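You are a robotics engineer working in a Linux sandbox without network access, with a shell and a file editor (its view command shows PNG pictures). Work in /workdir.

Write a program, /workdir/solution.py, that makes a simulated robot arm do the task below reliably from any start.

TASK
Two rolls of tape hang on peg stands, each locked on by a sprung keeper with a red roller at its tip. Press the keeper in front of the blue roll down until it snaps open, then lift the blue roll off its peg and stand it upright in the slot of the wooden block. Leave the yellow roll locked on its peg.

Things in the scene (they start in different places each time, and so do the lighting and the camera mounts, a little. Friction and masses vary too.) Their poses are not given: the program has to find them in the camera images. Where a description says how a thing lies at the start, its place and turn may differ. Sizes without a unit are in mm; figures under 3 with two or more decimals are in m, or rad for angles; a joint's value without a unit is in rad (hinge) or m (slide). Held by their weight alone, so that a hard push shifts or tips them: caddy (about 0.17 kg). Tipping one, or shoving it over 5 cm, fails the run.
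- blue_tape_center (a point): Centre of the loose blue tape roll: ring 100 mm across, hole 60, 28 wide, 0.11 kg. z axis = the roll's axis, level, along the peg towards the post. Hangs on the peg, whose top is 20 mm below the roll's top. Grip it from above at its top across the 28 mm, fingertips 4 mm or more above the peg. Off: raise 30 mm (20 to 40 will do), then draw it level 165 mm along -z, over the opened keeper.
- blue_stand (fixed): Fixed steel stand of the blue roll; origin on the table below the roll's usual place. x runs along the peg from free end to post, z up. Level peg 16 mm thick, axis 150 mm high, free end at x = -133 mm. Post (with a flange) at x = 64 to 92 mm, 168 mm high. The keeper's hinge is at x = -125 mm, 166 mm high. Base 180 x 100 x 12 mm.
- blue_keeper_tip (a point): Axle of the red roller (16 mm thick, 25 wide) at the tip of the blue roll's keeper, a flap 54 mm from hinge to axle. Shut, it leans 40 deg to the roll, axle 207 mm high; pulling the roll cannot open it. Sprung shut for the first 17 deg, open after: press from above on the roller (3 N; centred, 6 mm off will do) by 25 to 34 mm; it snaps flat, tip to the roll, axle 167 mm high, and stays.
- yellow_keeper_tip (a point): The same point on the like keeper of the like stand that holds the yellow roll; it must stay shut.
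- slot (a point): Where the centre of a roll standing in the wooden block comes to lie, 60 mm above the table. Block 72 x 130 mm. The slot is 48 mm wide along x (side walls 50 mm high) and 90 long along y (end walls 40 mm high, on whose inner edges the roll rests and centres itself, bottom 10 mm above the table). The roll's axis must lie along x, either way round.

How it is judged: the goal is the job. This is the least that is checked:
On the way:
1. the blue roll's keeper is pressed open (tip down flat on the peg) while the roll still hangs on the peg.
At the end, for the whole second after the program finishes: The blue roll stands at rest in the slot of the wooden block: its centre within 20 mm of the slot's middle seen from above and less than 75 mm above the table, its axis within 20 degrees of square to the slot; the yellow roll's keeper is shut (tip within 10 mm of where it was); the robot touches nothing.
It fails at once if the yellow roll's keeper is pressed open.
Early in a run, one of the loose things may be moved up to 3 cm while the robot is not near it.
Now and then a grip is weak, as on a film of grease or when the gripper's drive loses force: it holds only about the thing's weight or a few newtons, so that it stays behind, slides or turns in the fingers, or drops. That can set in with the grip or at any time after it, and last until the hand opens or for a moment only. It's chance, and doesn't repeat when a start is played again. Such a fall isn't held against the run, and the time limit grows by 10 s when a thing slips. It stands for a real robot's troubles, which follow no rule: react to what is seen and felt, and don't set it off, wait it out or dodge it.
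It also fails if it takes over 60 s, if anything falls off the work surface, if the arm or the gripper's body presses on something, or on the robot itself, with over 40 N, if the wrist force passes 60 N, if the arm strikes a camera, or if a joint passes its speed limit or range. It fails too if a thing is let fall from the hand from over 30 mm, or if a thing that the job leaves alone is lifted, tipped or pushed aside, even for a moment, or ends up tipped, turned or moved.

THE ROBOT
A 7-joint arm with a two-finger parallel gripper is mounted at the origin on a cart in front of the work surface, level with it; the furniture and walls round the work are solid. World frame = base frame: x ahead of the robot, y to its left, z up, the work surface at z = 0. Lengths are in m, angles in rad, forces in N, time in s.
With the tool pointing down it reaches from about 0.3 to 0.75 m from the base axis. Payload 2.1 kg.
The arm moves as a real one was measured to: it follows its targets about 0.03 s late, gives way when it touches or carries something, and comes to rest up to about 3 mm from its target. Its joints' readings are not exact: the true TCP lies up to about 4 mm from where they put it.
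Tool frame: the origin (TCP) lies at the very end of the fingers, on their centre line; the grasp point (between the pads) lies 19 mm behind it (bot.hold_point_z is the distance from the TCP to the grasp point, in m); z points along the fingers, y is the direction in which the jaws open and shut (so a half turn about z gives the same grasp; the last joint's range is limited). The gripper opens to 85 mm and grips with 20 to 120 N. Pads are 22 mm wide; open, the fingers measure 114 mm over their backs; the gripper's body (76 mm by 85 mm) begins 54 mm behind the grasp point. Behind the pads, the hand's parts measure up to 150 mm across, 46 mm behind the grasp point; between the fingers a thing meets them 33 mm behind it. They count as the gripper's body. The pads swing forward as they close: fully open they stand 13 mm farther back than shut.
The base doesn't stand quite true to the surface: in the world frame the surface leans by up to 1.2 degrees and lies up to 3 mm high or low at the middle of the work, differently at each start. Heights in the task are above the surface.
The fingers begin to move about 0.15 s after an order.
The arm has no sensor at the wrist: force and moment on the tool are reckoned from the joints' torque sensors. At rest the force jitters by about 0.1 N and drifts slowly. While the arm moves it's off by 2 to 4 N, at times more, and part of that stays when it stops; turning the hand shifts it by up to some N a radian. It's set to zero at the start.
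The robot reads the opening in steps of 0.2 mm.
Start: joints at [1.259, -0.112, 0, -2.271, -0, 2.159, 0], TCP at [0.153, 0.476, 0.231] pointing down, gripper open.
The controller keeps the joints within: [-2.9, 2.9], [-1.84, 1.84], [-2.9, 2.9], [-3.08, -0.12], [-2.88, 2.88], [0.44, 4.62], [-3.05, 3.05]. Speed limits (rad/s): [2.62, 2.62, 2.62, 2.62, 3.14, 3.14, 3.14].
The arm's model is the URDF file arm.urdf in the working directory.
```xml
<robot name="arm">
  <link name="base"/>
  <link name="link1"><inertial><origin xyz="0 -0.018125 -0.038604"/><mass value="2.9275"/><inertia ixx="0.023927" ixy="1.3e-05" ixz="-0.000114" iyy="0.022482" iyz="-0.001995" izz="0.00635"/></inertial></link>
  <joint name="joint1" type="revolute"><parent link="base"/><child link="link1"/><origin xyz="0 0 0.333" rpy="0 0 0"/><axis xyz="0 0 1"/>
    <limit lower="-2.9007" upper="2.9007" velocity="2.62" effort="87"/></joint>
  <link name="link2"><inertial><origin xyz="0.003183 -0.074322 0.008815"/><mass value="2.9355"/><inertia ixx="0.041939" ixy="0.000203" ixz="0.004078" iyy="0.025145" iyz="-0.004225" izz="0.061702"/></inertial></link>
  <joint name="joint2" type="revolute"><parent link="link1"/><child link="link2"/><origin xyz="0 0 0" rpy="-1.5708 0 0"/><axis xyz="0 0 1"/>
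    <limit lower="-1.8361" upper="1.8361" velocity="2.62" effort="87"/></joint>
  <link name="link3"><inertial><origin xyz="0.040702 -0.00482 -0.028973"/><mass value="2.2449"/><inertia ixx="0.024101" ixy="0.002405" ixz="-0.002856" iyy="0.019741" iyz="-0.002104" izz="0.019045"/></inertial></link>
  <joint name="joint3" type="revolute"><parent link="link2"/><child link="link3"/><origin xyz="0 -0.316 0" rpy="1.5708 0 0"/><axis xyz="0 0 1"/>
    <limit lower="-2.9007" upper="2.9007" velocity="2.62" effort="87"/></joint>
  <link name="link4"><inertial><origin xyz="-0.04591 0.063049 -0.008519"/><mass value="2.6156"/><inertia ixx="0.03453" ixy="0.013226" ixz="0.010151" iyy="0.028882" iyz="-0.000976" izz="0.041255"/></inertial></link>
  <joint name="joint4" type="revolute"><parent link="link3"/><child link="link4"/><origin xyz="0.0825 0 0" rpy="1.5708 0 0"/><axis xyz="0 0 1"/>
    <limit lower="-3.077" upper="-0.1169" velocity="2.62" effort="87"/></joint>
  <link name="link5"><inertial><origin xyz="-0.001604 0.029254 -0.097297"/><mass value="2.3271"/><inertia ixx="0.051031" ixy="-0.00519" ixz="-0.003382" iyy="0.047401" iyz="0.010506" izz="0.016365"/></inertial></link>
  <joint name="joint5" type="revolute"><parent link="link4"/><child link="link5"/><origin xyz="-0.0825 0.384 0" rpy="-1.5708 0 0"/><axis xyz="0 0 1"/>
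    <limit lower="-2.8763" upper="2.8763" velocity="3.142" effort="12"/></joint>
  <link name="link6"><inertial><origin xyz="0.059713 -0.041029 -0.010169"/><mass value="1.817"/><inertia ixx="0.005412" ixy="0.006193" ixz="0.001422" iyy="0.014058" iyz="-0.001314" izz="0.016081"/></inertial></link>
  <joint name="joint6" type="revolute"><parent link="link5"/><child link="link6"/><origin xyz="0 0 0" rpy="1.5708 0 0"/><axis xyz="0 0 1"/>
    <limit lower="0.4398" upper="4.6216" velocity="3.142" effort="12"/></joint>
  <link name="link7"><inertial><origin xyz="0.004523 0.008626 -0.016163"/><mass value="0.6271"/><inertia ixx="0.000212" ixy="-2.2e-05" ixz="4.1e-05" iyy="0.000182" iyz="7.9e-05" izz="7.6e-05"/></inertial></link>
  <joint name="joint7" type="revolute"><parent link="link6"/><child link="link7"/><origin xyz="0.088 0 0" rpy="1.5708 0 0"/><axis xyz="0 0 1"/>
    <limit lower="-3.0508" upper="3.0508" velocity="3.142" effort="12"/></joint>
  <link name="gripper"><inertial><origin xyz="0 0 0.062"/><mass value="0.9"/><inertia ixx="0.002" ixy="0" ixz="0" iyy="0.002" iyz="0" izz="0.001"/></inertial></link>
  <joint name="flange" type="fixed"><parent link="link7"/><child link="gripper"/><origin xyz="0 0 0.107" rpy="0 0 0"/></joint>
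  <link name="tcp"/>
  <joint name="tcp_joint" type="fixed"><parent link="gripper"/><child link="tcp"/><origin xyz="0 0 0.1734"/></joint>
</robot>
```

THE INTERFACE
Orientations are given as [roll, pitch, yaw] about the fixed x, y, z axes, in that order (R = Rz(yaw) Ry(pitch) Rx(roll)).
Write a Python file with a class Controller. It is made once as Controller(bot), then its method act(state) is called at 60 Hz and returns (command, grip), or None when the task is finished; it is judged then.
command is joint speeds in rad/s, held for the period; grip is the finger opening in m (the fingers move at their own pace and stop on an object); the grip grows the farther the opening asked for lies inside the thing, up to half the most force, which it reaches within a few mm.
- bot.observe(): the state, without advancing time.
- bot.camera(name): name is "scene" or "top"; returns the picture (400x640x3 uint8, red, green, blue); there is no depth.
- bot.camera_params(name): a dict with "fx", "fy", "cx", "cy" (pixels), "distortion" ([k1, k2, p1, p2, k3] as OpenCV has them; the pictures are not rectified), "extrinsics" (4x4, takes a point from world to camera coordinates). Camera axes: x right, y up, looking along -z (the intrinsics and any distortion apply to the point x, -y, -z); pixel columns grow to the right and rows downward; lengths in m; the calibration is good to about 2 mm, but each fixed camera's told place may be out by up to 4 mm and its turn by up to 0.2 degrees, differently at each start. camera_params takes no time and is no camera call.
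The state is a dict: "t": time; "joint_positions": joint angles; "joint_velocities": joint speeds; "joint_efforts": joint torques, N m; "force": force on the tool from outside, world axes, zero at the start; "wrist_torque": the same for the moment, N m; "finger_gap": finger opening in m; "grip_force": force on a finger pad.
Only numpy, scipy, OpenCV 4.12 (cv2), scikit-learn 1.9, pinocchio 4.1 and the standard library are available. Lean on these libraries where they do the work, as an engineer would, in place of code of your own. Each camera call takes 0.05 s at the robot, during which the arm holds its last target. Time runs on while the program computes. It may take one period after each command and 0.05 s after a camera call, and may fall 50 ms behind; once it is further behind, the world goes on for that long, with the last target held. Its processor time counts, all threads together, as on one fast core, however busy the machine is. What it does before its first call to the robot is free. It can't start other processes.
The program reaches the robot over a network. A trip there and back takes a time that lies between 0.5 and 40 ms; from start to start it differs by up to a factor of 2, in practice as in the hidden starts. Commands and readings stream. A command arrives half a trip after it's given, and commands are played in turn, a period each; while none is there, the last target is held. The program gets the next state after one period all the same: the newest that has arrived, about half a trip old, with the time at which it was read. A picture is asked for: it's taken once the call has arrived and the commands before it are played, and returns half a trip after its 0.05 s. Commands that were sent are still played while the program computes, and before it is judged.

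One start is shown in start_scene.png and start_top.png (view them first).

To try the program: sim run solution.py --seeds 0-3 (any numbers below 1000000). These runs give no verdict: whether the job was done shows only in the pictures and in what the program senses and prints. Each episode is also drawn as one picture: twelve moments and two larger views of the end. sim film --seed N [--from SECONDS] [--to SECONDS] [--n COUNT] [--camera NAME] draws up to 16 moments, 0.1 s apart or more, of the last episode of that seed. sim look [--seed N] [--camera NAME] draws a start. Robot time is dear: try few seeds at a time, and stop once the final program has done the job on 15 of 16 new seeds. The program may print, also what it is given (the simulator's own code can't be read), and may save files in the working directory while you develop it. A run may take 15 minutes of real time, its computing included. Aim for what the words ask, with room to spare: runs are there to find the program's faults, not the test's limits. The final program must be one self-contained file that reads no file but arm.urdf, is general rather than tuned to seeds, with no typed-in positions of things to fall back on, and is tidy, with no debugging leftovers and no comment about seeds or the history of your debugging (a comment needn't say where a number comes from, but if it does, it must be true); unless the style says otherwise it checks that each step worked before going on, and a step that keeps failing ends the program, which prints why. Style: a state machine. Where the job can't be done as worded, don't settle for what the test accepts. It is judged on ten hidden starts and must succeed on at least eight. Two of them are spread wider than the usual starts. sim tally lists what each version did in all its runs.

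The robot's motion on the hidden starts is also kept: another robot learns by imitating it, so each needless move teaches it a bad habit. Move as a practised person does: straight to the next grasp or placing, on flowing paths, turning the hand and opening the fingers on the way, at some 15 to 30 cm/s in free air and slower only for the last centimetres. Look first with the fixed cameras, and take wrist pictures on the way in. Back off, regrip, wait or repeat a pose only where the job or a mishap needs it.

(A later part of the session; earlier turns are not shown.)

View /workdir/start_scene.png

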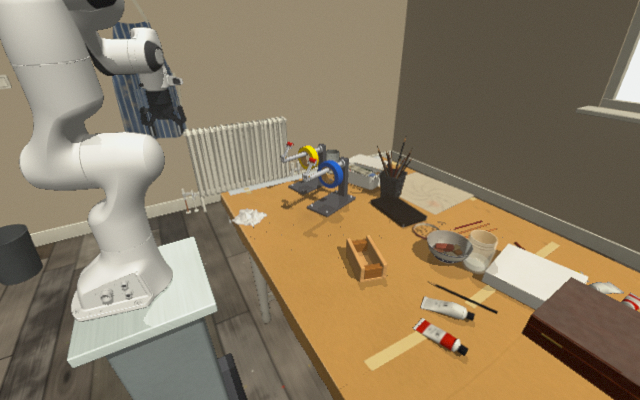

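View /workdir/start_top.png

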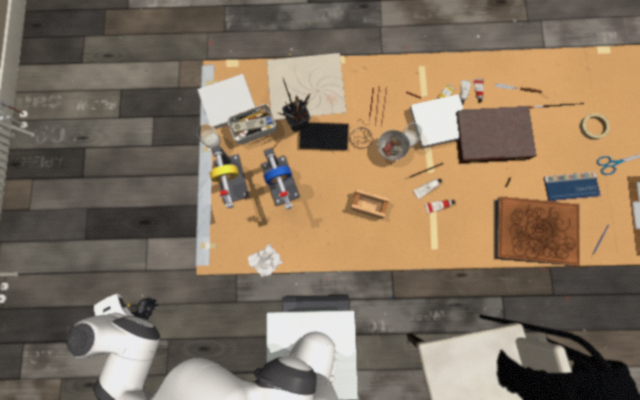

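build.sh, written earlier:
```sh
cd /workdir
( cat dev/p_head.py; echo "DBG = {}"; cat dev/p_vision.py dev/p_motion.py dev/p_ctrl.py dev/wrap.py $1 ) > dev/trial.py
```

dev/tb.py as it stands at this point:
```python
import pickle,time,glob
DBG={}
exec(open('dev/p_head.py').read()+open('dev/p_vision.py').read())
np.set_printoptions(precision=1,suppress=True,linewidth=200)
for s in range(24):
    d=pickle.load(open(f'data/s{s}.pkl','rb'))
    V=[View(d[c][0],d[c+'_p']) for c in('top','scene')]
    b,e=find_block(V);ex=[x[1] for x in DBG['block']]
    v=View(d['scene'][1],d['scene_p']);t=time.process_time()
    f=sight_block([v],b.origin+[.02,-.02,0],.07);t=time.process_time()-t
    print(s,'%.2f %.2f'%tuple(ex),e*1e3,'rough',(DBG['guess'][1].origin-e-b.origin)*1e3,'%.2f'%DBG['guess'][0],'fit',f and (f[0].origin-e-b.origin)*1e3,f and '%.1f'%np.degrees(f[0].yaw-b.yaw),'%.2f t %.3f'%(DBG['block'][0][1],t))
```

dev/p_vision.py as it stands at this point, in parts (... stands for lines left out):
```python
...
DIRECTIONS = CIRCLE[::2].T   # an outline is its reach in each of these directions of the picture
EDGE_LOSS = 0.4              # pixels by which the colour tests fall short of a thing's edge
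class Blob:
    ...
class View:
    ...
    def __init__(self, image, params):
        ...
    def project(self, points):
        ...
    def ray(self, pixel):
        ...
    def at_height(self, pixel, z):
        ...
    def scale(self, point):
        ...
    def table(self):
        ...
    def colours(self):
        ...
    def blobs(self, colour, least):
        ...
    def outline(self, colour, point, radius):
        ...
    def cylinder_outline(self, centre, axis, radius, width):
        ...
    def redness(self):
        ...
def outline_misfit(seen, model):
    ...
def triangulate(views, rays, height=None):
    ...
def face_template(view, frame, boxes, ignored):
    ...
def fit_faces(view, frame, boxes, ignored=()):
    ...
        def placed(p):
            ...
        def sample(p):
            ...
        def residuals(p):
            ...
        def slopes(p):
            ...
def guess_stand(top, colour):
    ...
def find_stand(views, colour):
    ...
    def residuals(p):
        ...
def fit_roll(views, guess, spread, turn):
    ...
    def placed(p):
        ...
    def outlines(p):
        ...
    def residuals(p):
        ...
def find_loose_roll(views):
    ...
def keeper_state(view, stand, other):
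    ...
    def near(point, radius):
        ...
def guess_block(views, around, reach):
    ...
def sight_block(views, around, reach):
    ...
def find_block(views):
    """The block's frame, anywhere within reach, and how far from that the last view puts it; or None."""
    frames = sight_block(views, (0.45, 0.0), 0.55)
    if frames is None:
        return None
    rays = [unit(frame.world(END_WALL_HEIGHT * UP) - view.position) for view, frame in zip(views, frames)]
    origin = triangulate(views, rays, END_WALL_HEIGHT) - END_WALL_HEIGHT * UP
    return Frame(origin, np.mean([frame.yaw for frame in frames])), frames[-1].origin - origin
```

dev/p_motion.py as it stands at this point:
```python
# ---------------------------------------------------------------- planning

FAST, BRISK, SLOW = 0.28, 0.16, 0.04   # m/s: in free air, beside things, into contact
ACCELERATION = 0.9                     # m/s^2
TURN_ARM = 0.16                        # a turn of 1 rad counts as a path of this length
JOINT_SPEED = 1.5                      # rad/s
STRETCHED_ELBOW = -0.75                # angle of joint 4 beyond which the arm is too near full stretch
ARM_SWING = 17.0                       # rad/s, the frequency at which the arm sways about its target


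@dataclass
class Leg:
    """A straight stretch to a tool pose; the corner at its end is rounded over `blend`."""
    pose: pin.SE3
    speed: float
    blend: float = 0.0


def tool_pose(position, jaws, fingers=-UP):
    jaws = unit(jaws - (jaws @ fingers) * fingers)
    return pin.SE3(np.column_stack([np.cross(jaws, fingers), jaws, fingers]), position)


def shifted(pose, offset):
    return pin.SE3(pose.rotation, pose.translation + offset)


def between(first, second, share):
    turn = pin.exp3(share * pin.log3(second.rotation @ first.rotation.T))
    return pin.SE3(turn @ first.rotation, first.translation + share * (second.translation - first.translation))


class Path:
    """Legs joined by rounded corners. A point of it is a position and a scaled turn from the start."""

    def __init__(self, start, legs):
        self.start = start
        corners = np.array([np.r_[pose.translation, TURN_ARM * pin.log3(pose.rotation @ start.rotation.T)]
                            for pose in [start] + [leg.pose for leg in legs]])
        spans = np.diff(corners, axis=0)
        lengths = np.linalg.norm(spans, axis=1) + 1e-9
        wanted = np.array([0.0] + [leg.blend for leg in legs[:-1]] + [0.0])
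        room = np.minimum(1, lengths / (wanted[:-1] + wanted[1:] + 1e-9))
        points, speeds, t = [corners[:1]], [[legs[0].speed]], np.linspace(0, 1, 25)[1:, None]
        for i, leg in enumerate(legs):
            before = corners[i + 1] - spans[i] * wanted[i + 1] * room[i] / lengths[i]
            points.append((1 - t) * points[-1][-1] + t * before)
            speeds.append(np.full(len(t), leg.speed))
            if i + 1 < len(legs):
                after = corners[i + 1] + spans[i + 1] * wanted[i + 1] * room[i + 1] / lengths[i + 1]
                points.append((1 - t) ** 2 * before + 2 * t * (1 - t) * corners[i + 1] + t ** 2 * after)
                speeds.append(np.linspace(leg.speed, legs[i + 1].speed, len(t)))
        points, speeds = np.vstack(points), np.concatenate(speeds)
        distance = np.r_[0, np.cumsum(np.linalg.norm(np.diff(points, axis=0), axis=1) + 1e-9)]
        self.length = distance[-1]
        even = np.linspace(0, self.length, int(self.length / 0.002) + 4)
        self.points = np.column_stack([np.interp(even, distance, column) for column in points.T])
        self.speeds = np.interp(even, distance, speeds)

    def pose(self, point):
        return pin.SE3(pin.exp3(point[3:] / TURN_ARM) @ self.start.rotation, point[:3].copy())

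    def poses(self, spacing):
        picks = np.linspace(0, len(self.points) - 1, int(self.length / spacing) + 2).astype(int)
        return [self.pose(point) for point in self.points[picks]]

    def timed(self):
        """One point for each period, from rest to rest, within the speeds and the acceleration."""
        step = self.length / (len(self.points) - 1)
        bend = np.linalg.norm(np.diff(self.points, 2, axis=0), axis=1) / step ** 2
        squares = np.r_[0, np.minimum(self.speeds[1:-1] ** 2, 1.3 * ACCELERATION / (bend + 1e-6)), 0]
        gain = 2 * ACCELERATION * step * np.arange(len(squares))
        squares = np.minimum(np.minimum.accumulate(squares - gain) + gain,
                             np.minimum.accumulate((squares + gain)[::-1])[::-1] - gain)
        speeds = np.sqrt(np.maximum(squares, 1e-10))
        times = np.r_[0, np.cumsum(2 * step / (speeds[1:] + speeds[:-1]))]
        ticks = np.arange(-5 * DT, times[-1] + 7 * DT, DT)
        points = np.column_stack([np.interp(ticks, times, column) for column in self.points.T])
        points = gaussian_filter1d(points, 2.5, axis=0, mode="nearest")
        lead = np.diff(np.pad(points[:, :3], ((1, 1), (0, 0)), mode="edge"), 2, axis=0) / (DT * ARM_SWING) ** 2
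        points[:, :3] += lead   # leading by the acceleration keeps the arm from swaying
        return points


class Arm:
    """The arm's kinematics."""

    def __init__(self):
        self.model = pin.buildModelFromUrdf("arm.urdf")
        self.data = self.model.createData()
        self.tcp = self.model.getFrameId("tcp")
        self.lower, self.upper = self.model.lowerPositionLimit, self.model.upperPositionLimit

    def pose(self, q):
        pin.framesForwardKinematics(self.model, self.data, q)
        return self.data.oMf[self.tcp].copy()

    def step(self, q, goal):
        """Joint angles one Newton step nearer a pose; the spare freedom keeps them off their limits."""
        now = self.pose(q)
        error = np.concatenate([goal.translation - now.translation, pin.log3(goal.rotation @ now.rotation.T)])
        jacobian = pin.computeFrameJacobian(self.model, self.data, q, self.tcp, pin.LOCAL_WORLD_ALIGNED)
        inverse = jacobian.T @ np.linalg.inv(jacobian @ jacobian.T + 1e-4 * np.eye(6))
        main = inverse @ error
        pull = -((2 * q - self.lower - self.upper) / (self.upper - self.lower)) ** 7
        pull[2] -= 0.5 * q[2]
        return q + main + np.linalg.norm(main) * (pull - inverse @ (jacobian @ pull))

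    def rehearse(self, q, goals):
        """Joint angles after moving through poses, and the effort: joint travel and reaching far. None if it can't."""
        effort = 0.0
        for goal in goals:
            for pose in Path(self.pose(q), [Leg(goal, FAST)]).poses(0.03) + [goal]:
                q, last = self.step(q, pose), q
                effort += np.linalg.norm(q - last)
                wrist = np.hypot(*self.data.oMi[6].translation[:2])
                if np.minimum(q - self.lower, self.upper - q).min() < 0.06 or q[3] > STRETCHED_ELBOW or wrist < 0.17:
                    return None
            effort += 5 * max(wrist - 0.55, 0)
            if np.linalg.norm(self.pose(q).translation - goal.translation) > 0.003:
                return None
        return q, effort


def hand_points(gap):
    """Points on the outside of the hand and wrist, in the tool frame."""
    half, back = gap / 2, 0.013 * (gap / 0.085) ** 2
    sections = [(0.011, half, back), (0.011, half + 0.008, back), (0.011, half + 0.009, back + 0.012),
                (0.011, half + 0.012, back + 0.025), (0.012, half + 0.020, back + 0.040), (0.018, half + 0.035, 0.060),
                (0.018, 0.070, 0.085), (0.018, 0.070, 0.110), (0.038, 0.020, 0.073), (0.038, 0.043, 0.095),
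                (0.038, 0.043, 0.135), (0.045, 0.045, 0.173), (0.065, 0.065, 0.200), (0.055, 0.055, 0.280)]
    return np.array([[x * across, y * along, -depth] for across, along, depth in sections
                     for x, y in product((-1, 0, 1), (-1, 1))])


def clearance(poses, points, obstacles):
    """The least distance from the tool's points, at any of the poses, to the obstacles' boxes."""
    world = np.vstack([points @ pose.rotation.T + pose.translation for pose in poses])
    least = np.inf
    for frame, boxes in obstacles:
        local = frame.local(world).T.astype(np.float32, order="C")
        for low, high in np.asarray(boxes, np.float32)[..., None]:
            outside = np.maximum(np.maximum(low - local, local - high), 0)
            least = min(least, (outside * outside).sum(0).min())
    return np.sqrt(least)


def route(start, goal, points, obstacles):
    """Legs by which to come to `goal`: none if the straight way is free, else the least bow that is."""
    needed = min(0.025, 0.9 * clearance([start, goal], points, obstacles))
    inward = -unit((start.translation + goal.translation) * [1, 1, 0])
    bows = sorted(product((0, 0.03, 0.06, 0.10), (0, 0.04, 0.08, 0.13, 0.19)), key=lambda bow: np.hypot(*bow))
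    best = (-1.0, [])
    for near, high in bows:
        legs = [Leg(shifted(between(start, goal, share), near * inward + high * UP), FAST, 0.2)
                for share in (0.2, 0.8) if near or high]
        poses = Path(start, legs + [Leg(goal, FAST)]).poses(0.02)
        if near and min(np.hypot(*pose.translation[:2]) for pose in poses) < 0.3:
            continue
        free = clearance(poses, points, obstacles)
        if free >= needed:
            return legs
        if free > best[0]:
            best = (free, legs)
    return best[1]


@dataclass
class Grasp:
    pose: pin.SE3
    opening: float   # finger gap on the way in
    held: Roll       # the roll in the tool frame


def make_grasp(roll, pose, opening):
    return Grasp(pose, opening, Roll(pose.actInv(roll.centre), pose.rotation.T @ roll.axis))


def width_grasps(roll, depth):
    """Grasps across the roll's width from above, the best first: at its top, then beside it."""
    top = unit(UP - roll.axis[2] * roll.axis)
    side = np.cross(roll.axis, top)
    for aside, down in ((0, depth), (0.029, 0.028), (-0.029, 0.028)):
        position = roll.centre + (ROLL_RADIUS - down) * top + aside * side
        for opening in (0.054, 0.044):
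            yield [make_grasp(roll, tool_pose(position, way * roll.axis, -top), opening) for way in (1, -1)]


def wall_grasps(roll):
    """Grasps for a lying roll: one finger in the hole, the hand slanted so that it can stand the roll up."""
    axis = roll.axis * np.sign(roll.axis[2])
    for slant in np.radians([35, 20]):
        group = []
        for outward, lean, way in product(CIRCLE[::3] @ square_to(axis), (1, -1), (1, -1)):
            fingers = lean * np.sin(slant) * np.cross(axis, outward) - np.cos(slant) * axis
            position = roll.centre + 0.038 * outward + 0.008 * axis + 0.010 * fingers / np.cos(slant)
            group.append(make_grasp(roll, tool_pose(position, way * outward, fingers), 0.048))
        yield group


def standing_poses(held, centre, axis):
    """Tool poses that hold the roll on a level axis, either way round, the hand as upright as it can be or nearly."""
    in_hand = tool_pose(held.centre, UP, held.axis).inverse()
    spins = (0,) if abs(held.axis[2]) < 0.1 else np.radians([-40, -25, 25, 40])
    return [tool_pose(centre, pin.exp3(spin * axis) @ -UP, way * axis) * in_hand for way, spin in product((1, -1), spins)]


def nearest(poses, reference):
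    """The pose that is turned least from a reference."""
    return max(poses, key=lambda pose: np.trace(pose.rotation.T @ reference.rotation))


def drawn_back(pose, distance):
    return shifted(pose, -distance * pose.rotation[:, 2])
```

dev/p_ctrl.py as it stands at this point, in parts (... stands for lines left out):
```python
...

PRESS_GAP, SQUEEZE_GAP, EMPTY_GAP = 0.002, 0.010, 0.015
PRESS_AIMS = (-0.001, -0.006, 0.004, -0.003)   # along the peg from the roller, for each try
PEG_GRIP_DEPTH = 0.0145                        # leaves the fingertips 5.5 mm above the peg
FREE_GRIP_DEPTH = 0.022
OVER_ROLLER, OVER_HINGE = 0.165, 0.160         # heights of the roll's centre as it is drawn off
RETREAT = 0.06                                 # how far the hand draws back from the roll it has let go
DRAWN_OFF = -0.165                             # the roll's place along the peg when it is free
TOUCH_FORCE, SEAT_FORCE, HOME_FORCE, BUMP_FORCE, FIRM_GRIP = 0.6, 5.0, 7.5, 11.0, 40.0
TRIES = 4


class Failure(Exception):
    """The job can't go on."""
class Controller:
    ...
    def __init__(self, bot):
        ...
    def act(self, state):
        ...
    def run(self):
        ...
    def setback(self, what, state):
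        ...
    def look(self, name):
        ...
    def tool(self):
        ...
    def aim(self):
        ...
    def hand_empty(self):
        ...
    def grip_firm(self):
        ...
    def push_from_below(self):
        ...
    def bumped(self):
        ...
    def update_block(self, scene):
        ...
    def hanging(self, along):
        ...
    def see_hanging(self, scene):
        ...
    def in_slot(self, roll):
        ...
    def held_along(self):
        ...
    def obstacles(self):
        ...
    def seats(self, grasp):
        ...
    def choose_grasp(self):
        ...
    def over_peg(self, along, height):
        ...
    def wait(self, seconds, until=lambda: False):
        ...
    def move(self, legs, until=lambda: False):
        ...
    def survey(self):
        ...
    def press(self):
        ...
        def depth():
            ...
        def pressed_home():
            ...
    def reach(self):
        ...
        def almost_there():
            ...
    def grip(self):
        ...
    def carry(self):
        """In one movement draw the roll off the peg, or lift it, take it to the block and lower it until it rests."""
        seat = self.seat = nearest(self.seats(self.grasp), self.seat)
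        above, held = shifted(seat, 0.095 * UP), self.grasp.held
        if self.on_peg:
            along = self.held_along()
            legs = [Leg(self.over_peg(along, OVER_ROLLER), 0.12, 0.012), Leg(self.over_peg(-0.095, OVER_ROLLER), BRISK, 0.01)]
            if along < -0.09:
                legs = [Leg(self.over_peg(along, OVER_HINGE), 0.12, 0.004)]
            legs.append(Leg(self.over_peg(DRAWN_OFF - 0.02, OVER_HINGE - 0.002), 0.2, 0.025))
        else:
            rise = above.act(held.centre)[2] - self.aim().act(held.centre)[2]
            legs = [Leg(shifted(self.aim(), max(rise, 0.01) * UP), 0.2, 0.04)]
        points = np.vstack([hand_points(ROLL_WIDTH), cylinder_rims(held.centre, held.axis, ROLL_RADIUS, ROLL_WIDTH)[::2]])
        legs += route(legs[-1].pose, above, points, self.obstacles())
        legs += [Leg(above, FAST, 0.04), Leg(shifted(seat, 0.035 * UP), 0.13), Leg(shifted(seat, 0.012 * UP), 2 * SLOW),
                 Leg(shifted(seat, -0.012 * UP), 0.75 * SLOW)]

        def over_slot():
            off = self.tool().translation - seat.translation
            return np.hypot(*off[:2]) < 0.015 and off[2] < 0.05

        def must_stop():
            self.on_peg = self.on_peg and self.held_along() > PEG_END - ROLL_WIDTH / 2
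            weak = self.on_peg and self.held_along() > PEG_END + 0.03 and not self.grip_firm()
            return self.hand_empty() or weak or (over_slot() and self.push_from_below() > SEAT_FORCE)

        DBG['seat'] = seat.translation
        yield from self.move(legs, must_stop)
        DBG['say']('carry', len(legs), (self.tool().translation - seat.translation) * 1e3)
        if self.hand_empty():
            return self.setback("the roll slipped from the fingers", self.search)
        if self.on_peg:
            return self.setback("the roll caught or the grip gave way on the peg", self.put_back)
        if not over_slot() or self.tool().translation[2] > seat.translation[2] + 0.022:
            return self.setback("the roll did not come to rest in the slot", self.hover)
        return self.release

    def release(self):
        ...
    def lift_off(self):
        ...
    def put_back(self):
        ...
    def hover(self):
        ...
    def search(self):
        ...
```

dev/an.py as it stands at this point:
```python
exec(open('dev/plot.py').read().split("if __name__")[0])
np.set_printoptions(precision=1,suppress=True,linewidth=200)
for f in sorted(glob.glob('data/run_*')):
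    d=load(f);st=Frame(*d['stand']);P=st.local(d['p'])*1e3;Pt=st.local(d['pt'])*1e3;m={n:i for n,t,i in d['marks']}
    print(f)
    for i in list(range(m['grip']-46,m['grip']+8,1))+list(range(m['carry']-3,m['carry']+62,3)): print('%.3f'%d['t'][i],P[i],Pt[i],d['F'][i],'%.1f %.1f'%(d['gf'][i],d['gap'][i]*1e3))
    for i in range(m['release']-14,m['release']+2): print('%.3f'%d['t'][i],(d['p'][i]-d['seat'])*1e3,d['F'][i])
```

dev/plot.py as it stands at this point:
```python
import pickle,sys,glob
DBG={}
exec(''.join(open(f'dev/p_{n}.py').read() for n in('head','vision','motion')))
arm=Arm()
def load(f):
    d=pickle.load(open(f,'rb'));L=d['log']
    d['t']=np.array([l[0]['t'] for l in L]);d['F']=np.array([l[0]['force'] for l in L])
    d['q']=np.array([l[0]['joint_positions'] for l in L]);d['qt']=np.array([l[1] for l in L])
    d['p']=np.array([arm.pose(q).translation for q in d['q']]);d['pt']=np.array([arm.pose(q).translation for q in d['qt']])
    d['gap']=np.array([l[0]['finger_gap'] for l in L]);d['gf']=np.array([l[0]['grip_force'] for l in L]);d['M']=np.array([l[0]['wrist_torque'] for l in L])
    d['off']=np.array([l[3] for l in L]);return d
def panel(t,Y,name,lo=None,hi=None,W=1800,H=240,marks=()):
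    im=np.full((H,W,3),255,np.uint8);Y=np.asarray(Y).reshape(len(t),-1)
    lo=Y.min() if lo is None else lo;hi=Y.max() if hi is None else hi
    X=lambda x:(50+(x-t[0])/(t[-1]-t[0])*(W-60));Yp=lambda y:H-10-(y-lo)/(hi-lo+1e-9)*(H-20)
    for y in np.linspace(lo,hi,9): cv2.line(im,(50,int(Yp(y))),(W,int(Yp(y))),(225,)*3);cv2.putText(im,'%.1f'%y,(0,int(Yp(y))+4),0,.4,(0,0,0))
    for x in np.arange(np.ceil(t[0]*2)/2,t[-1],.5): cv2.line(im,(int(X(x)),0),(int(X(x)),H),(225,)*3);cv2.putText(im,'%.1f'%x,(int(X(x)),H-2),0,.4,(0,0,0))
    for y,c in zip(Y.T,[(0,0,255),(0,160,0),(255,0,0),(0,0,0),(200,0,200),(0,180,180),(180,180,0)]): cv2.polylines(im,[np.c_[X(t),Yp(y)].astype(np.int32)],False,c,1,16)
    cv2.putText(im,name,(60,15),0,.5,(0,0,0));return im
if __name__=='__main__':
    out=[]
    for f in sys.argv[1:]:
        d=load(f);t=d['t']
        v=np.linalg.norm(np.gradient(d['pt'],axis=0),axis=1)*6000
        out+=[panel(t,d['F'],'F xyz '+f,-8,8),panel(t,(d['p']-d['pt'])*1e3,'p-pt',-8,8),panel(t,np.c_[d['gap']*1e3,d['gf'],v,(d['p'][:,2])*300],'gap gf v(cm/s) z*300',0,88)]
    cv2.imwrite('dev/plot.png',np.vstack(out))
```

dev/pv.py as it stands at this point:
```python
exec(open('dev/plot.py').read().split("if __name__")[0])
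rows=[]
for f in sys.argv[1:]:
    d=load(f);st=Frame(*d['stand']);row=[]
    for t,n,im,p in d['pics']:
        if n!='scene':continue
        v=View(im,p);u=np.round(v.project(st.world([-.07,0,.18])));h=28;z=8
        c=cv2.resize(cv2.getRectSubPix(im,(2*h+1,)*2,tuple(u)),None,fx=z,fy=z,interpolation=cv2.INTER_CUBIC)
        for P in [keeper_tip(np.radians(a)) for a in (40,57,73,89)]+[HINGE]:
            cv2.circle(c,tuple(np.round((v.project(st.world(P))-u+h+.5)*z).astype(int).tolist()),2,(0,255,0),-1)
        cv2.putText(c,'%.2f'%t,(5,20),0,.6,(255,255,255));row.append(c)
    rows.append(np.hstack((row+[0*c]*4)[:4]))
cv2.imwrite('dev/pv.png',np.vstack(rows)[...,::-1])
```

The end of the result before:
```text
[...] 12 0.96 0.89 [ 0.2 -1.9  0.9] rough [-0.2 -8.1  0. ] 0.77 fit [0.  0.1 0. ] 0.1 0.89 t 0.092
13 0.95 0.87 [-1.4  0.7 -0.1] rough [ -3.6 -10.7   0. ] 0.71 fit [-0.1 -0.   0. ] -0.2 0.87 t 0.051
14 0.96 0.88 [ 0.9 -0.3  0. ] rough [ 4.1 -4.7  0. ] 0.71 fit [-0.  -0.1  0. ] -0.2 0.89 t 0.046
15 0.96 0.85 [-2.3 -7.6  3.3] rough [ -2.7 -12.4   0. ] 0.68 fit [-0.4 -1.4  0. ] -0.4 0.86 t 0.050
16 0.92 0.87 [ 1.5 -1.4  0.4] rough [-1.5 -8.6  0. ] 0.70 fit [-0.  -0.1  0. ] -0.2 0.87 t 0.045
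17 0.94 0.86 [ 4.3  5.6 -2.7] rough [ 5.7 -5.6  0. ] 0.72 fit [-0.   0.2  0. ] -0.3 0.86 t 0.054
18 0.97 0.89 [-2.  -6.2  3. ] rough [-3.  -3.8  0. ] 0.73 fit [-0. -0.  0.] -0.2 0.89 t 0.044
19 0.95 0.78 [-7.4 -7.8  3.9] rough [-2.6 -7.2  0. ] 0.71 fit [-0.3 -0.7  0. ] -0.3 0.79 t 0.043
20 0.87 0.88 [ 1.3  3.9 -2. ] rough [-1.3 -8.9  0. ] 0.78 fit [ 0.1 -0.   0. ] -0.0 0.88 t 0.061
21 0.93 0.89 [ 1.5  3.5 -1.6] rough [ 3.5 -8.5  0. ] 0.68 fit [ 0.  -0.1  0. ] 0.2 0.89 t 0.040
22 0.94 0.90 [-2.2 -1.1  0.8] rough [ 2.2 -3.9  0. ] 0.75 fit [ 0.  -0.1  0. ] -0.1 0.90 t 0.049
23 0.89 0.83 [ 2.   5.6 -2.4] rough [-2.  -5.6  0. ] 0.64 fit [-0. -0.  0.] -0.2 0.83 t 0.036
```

```bash
cd /workdir; python3 - <<'E'
s=open('dev/p_vision.py').read()
s=s.replace('''    if frames is None:
        return None
    rays =''','''    if frames is None:
        return find_block(views[1:]) if len(views) > 1 else None
    rays =''')
open('dev/p_vision.py','w').write(s)
E
cat > dev/inj.sh <<'E'
cd /workdir; (cat dev/inject.py; echo "DELAYS=[$1]") > dev/inj.py; sh dev/build.sh dev/inj.py; sim run dev/trial.py --seeds $2
E
sh dev/inj.sh 0.8 7; sh dev/inj.sh 1.35 8; sh dev/inj.sh 2.95 13
```

```text
seed 7: ran (16.51 s, 0.51 s of it while the program computed)
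  peaks (forces smoothed over 0.04 s; joint_speed as a share of its limit): {'wrist_N': 11.6, 'joint_speed': 0.37}
  printed:
       0.36 stand [526.62 -49.81  -0.93] 4 1.9 other [620.72 224.88   3.22] 22 block [ 427.43 -297.09   -2.77] -13
       3.92 press stopped touch -3.2 depth 26.9 open (14, 0)
       3.92 hanging 0.8 0.92
       3.92 options 3 [2.27 4.47 7.33] group 0
       5.20 block moved [-14.06  -7.94   0.  ] -0.2 0.61 [0.9]
       5.55 grip 26.3 61 (19, 0)
    INJECT 0.8
       6.88 carry 9 [-23.84 242.11 105.33]
    6.9 s: the roll slipped from the fingers.
       7.23 hanging -68.9 0.25
       8.82 loose (array([395.21, -59.14, 142.65]), array([1.  , 0.01, 0.03])) [0.46 0.75]
       9.13 loose (array([395.24, -59.3 , 144.08]), array([1.  , 0.01, 0.04])) [0.46 0.67]
       9.43 block moved [0.16 0.35 0.  ] 0.1 0.51 [0.91]
       9.43 options 1 [2.55] group 4
       10.97 block moved [-0.01 -0.02  0.  ] 0.0 0.5 [0.91]
       11.32 grip 26.3 60 (23, 0)
       14.22 carry 8 [ 0.79 -0.28  3.19]
       15.15 final [ 0.97  2.26 59.06] [ 1.   -0.07  0.02] 0.58
    Done: the blue roll stands in the slot.
    [('survey', 0.0), ('press', 0.36), ('reach', 3.92), ('grip', 5.18), ('carry', 5.55), ('search', 6.88), ('reach', 9.43), ('grip', 10.95), ('carry', 11.32), ('release', 14.22)] end 15.15
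    data/run_222627297_52_-4.pkl
seed 7 drawn, picture: /workdir/pics/film_36_7.png
1 run
seed 8: ran (14.62 s, 0.19 s of it while the program computed)
  peaks (forces smoothed over 0.04 s; joint_speed as a share of its limit): {'wrist_N': 8.71, 'joint_speed': 0.27}
  printed:
       0.32 stand [495.82 180.27  -0.81] -1 1.6 other [640.78 -14.39   0.23] -8 block [ 385.72 -176.48    0.46] 19
       3.13 press stopped touch -0.7 depth 29.4 open (5, 0)
       3.13 hanging 2.4 0.54
       3.13 options 3 [2.86 3.75 5.37] group 0
       4.38 block moved [15.29  3.32  0.  ] 0.0 0.58 [0.94]
       4.72 grip 26.3 61 (9, 0)
    INJECT 1.35
       6.62 carry 9 [-90.8  291.72  97.1 ]
    6.6 s: the roll slipped from the fingers.
       8.44 loose None None
    8.7 s: the roll was not found.
       10.17 loose None None
    10.4 s: the roll was not found.
       11.64 loose None None
    11.8 s: the roll was not found.
       13.12 loose None None
    Stopped in state 'search': the roll was not found, 4 times.
    [('survey', 0.0), ('press', 0.32), ('reach', 3.13), ('grip', 4.37), ('carry', 4.72), ('search', 6.62), ('search', 8.65), ('search', 10.38), ('search', 11.85)] end 13.32
    data/run_222672962_49_18.pkl
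seed 8 drawn, picture: /workdir/pics/film_37_8.png
1 run
seed 13: ran (13.32 s, 0.57 s of it while the program computed)
  peaks (forces smoothed over 0.04 s; joint_speed as a share of its limit): {'wrist_N': 8.29, 'joint_speed': 0.32}
  printed:
       0.35 stand [591.79 -75.98   0.21] -17 4.0 other [645.87 223.66   0.37] -25 block [ 424.31 -266.73    0.14] -12
       4.08 press stopped touch 1.3 depth 31.5 open (13, 0)
       4.08 hanging 1.7 0.88
       4.08 options 3 [2.32 4.31 4.79] group 0
       5.33 block moved [ -6.64 -27.3    0.  ] -0.1 0.73 [0.88]
       5.67 grip 26.3 61 (23, 0)
    INJECT 2.95
       9.11 carry 9 [ 0.06 -0.93 16.18]
    9.1 s: the roll slipped from the fingers.
       11.31 loose (array([ 420.45, -288.86,   54.45]), array([ 0.97, -0.22,  0.02])) [0.58 1.  ]
       11.60 loose (array([ 420.46, -288.84,   54.4 ]), array([ 0.97, -0.22,  0.02])) [0.58 1.  ]
       11.90 block moved None None 0.54 [0.32]
    Done: the blue roll stands in the slot.
    [('survey', 0.0), ('press', 0.35), ('reach', 4.08), ('grip', 5.32), ('carry', 5.67), ('search', 9.11)] end 11.90
    data/run_222706868_59_-7.pkl
seed 13 drawn, picture: /workdir/pics/film_38_13.png
1 run
```

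View /workdir/pics/film_37_8.png

View /workdir/pics/film_36_7.png

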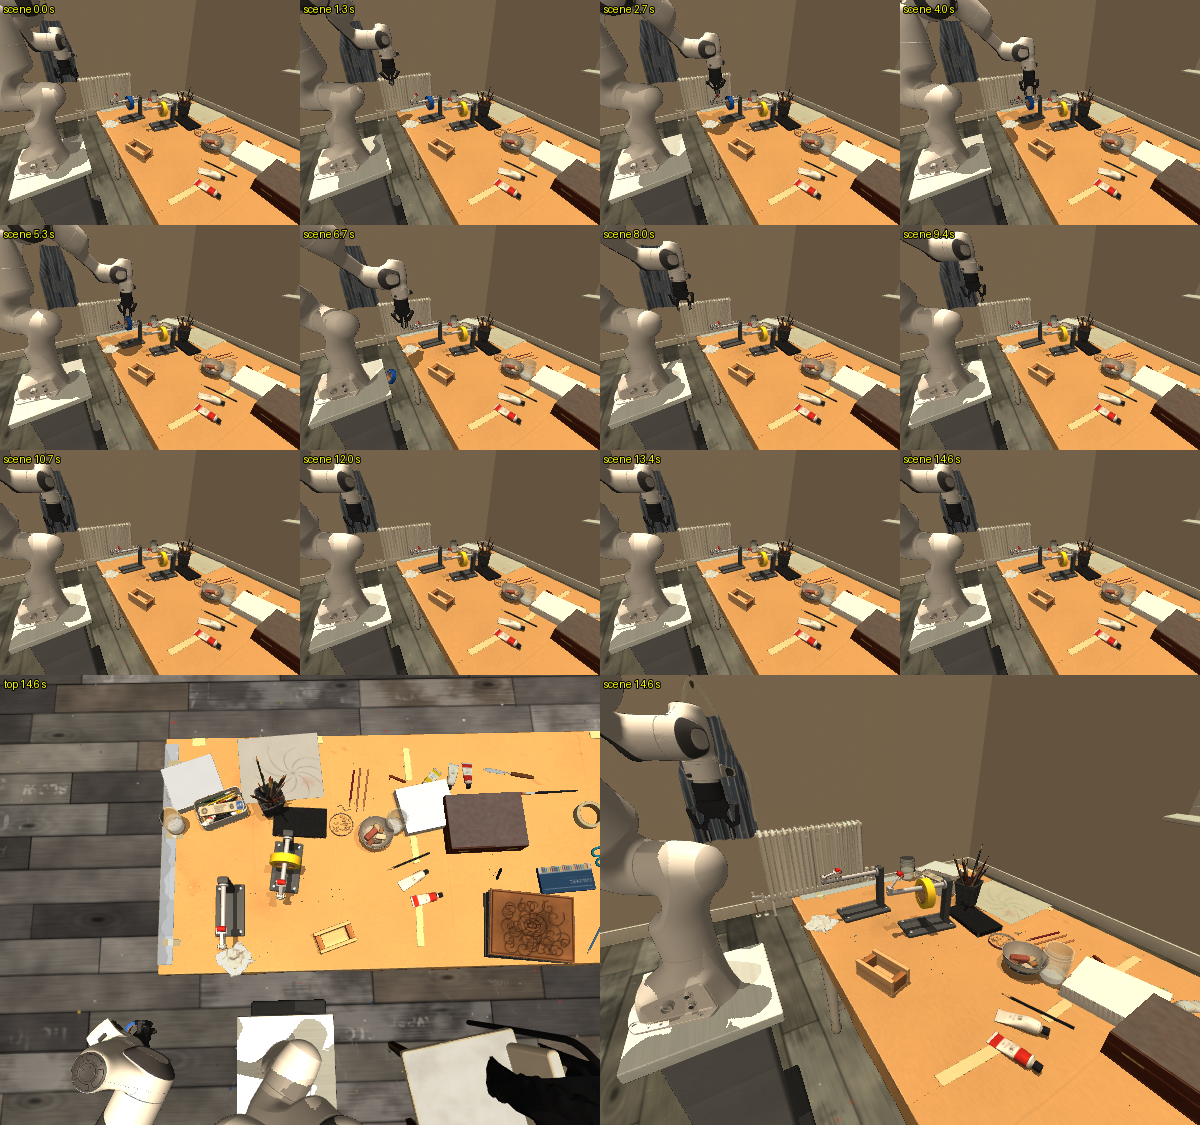

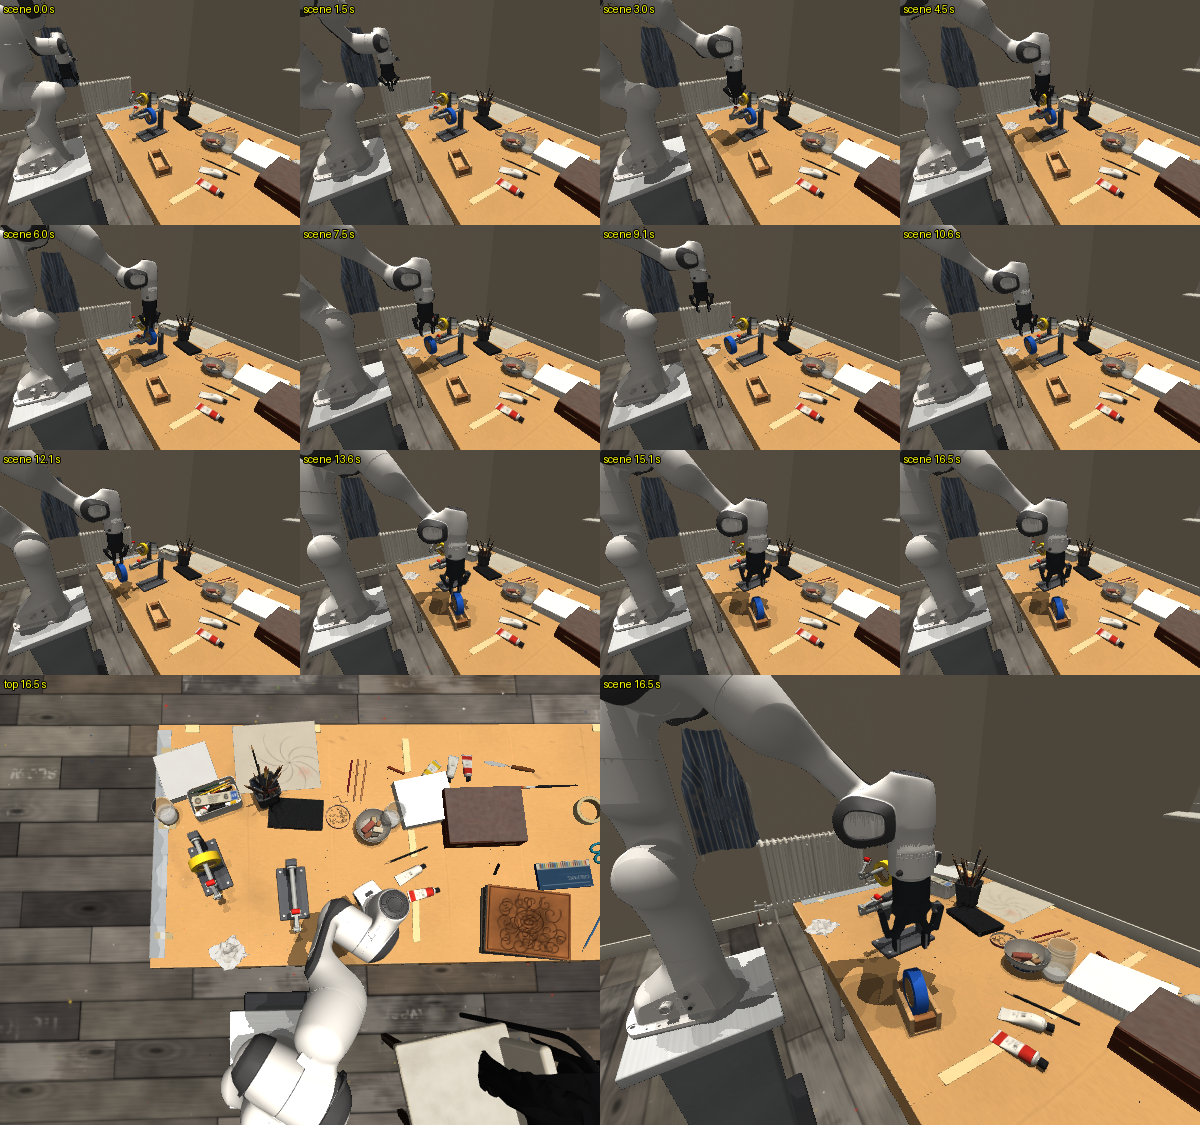

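```bash
cd /workdir; mv data/run_* data/old; python3 - <<'E'
m=open('dev/p_motion.py').read()
a=m.index('def route');b=m.index('@dataclass\nclass Grasp')
m=m[:a]+'''def route(start, goal, points, obstacles):
    """Legs by which to come to `goal`: none if the straight way is free, else the least bow, up or in, that is."""
    needed = min(ROOM, 0.9 * clearance([start, goal], points, obstacles))
    nearest_allowed = min(NEAR_REACH, start.translation[0], goal.translation[0]) - 0.001
    bows = sorted(product((0, 0.02, 0.04, 0.07, 0.10), (0, 0.03, 0.06, 0.10, 0.14, 0.19)), key=lambda bow: np.hypot(*bow))
    best = (-1.0, [])
    for inward, upward in bows:
        legs = [Leg(shifted(between(start, goal, share), [-inward, 0, upward]), FAST, 0.2)
                for share in (0.25, 0.75) if inward or upward]
        path = Path(start, legs + [Leg(goal, FAST)])
        if path.points[:, 0].min() < nearest_allowed:
            continue
        free = clearance(path.poses(0.015), points, obstacles)
        if free >= needed:
            return legs
        if free > best[0]:
            best = (free, legs)
    return best[1]


'''+m[b:]
m=m.replace("TURN_ARM = ","ROOM = 0.018                           # kept between the hand or its load and the things passed\nNEAR_REACH = 0.35                      # a detour stays this far ahead of the base\nTURN_ARM = ",1)
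open('dev/p_motion.py','w').write(m)
c=open('dev/p_ctrl.py').read()
c=c.replace("DRAWN_OFF = -0.165 ","DRAWN_OFF = -0.178 ").replace("DRAWN_OFF - 0.02","DRAWN_OFF")
open('dev/p_ctrl.py','w').write(c)
E
cat > dev/inj2.py <<'E'

PRESS_AIMS = (0.016,) + PRESS_AIMS[1:]
class Controller(Controller):
    def n(s, name): return sum(m[0] == name for m in s.marks)
    def grip_firm(s):
        if s.n('carry') == 1 and s.marks[-1][0] == 'carry' and s.state['t'] - s.marks[-1][1] > 0.6: return False
        return super().grip_firm()
    def carry(s):
        if s.n('carry') == 2: s.block = Frame(s.block.origin + 0.022 * s.block.x, s.block.yaw)
        return (yield from super().carry())
E
cat > dev/inj3.py <<'E'

class Controller(Controller):
    def n(s, name): return sum(m[0] == name for m in s.marks)
    def carry(s):
        b = s.block
        if s.n('carry') == 1: s.block = Frame(b.origin + [0.0, 0.17, -0.008], b.yaw + 0.9)
        r = yield from super().carry()
        s.block = b
        return r
E
sh dev/build.sh dev/inj2.py; sim run dev/trial.py --seeds 9; sh dev/build.sh dev/inj3.py; sim run dev/trial.py --seeds 16
```

```text
seed 9: ran (21.91 s, 0.35 s of it while the program computed)
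  peaks (forces smoothed over 0.04 s; joint_speed as a share of its limit): {'wrist_N': 16.13, 'joint_speed': 0.35}
  printed:
       0.38 stand [647.47 108.19  -0.81] -3 2.4 other [615.15 247.59  -0.27] 1 block [ 473.54 -283.64    0.34] -10
       4.29 press arrived touch [] depth 49.5 shut (0, 15)
    4.3 s: the keeper did not open.
       6.88 press stopped touch 4.1 depth 34.0 open (8, 0)
       6.88 hanging -4.1 1.0
       6.88 options 3 [2.69 5.33 8.  ] group 0
       8.12 block moved [18.71  7.53  0.  ] -0.1 0.57 [0.84]
       8.45 grip 26.3 60 (12, 0)
       9.10 carry 7 [132.07 386.5  104.58]
    9.1 s: the roll caught or the grip gave way on the peg.
       10.75 hanging -16.2 0.88
       10.75 options 3 [2.04 5.08 7.8 ] group 0
       11.84 block moved [-0.11 -0.37  0.  ] -0.0 0.57 [0.84]
       12.18 grip 26.3 60 (12, 0)
       15.39 carry 7 [ 0.93 -0.96 38.92]
    15.4 s: the roll did not come to rest in the slot.
       16.21 block moved None None 0.33 [0.84]
       16.21 held [ 2.86  7.31 -1.37] 0.92
       17.10 carry 5 [ 1.67 -1.16 36.82]
    17.1 s: the roll did not come to rest in the slot.
       17.95 block moved None None 0.35 [0.48]
       17.95 held [ 0.63  1.66 -0.92] 0.96
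       18.83 carry 5 [ 1.58 -1.29 35.92]
    18.8 s: the roll did not come to rest in the slot.
       19.70 block moved None None 0.36 [0.48]
       19.70 held [ 1.03  0.57 -0.79] 0.96
       20.61 carry 5 [ 1.68 -1.36 35.06]
    Stopped in state 'carry': the roll did not come to rest in the slot, 4 times.
    [('survey', 0.0), ('press', 0.38), ('lift_off', 4.29), ('press', 5.26), ('reach', 6.88), ('grip', 8.1), ('carry', 8.45), ('put_back', 9.1), ('search', 10.4), ('reach', 10.75), ('grip', 11.82), ('carry', 12.18), ('hover', 15.39), ('carry', 16.21), ('hover', 17.1), ('carry', 17.95), ('hover', 18.83), ('carry', 19.7)] end 20.61
    data/run_222783916_64_10.pkl
seed 9 drawn, picture: /workdir/pics/film_39_9.png
1 run
seed 16: ran (15.33 s, 0.41 s of it while the program computed)
  peaks (forces smoothed over 0.04 s; joint_speed as a share of its limit): {'wrist_N': 27.9, 'joint_speed': 0.49}
  printed:
       0.34 stand [553.59 -65.57   2.2 ] -1 4.2 other [590.07 192.69   1.04] 16 block [ 454.82 -239.95    2.79] 21
       4.03 press stopped touch -0.2 depth 30.1 open (15, 0)
       4.03 hanging 2.9 0.71
       4.03 options 3 [2.41 4.06 4.81] group 0
       5.29 block moved [ -6.89 -17.19   0.  ] 0.1 0.71 [0.88]
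       5.63 grip 26.3 59 (25, 0)
       8.07 carry 7 [-8.13  3.51 91.89]
    8.1 s: the roll did not come to rest in the slot.
       8.62 block moved [0.1  0.54 0.  ] 0.2 0.65 [0.88]
       8.62 held [ 1.97  8.58 -3.66] 0.79
       10.22 carry 5 [ 2.62 -1.3  37.  ]
    10.2 s: the roll did not come to rest in the slot.
       11.09 block moved [-2.4  -1.45  0.  ] -0.9 0.64 [0.82]
       11.09 held [-0.84  8.62 -4.39] 0.96
       12.11 carry 5 [ 2.05 -1.28 32.91]
    12.1 s: the roll did not come to rest in the slot.
       12.99 block moved [0.43 0.06 0.  ] -0.2 0.64 [0.82]
       12.99 held [ 1.48  3.27 -2.46] 0.96
       14.03 carry 5 [ 2.43 -1.52 30.57]
    Stopped in state 'carry': the roll did not come to rest in the slot, 4 times.
    [('survey', 0.0), ('press', 0.34), ('reach', 4.03), ('grip', 5.28), ('carry', 5.63), ('hover', 8.07), ('carry', 8.62), ('hover', 10.22), ('carry', 11.09), ('hover', 12.11), ('carry', 12.99)] end 14.03
    data/run_222815843_55_-6.pkl
seed 16 drawn, picture: /workdir/pics/film_40_16.png
1 run
```

```bash
cd /workdir; cat > dev/pb.py <<'E'
exec(open('dev/plot.py').read().split("if __name__")[0])
rows=[]
for f in sys.argv[1:]:
    d=load(f);b=Frame(*d['block']);row=[]
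    for t,n,im,p in [x for x in d['pics'] if x[1]=='scene'][-4:]:
        v=View(im,p);u=np.round(v.project(b.world([0,0,.11])));h=76;z=3
        c=cv2.resize(cv2.getRectSubPix(im,(2*h+1,)*2,tuple(u)),None,fx=z,fy=z,interpolation=cv2.INTER_CUBIC)
        cv2.putText(c,'%.2f'%t,(5,20),0,.6,(255,255,255));row.append(c)
    rows.append(np.hstack((row+[0*c]*4)[:4]))
cv2.imwrite('dev/pv.png',np.vstack(rows)[...,::-1])
E
python3 dev/pb.py data/run_*
```

View /workdir/dev/pv.png

View /workdir/pics/film_40_16.png

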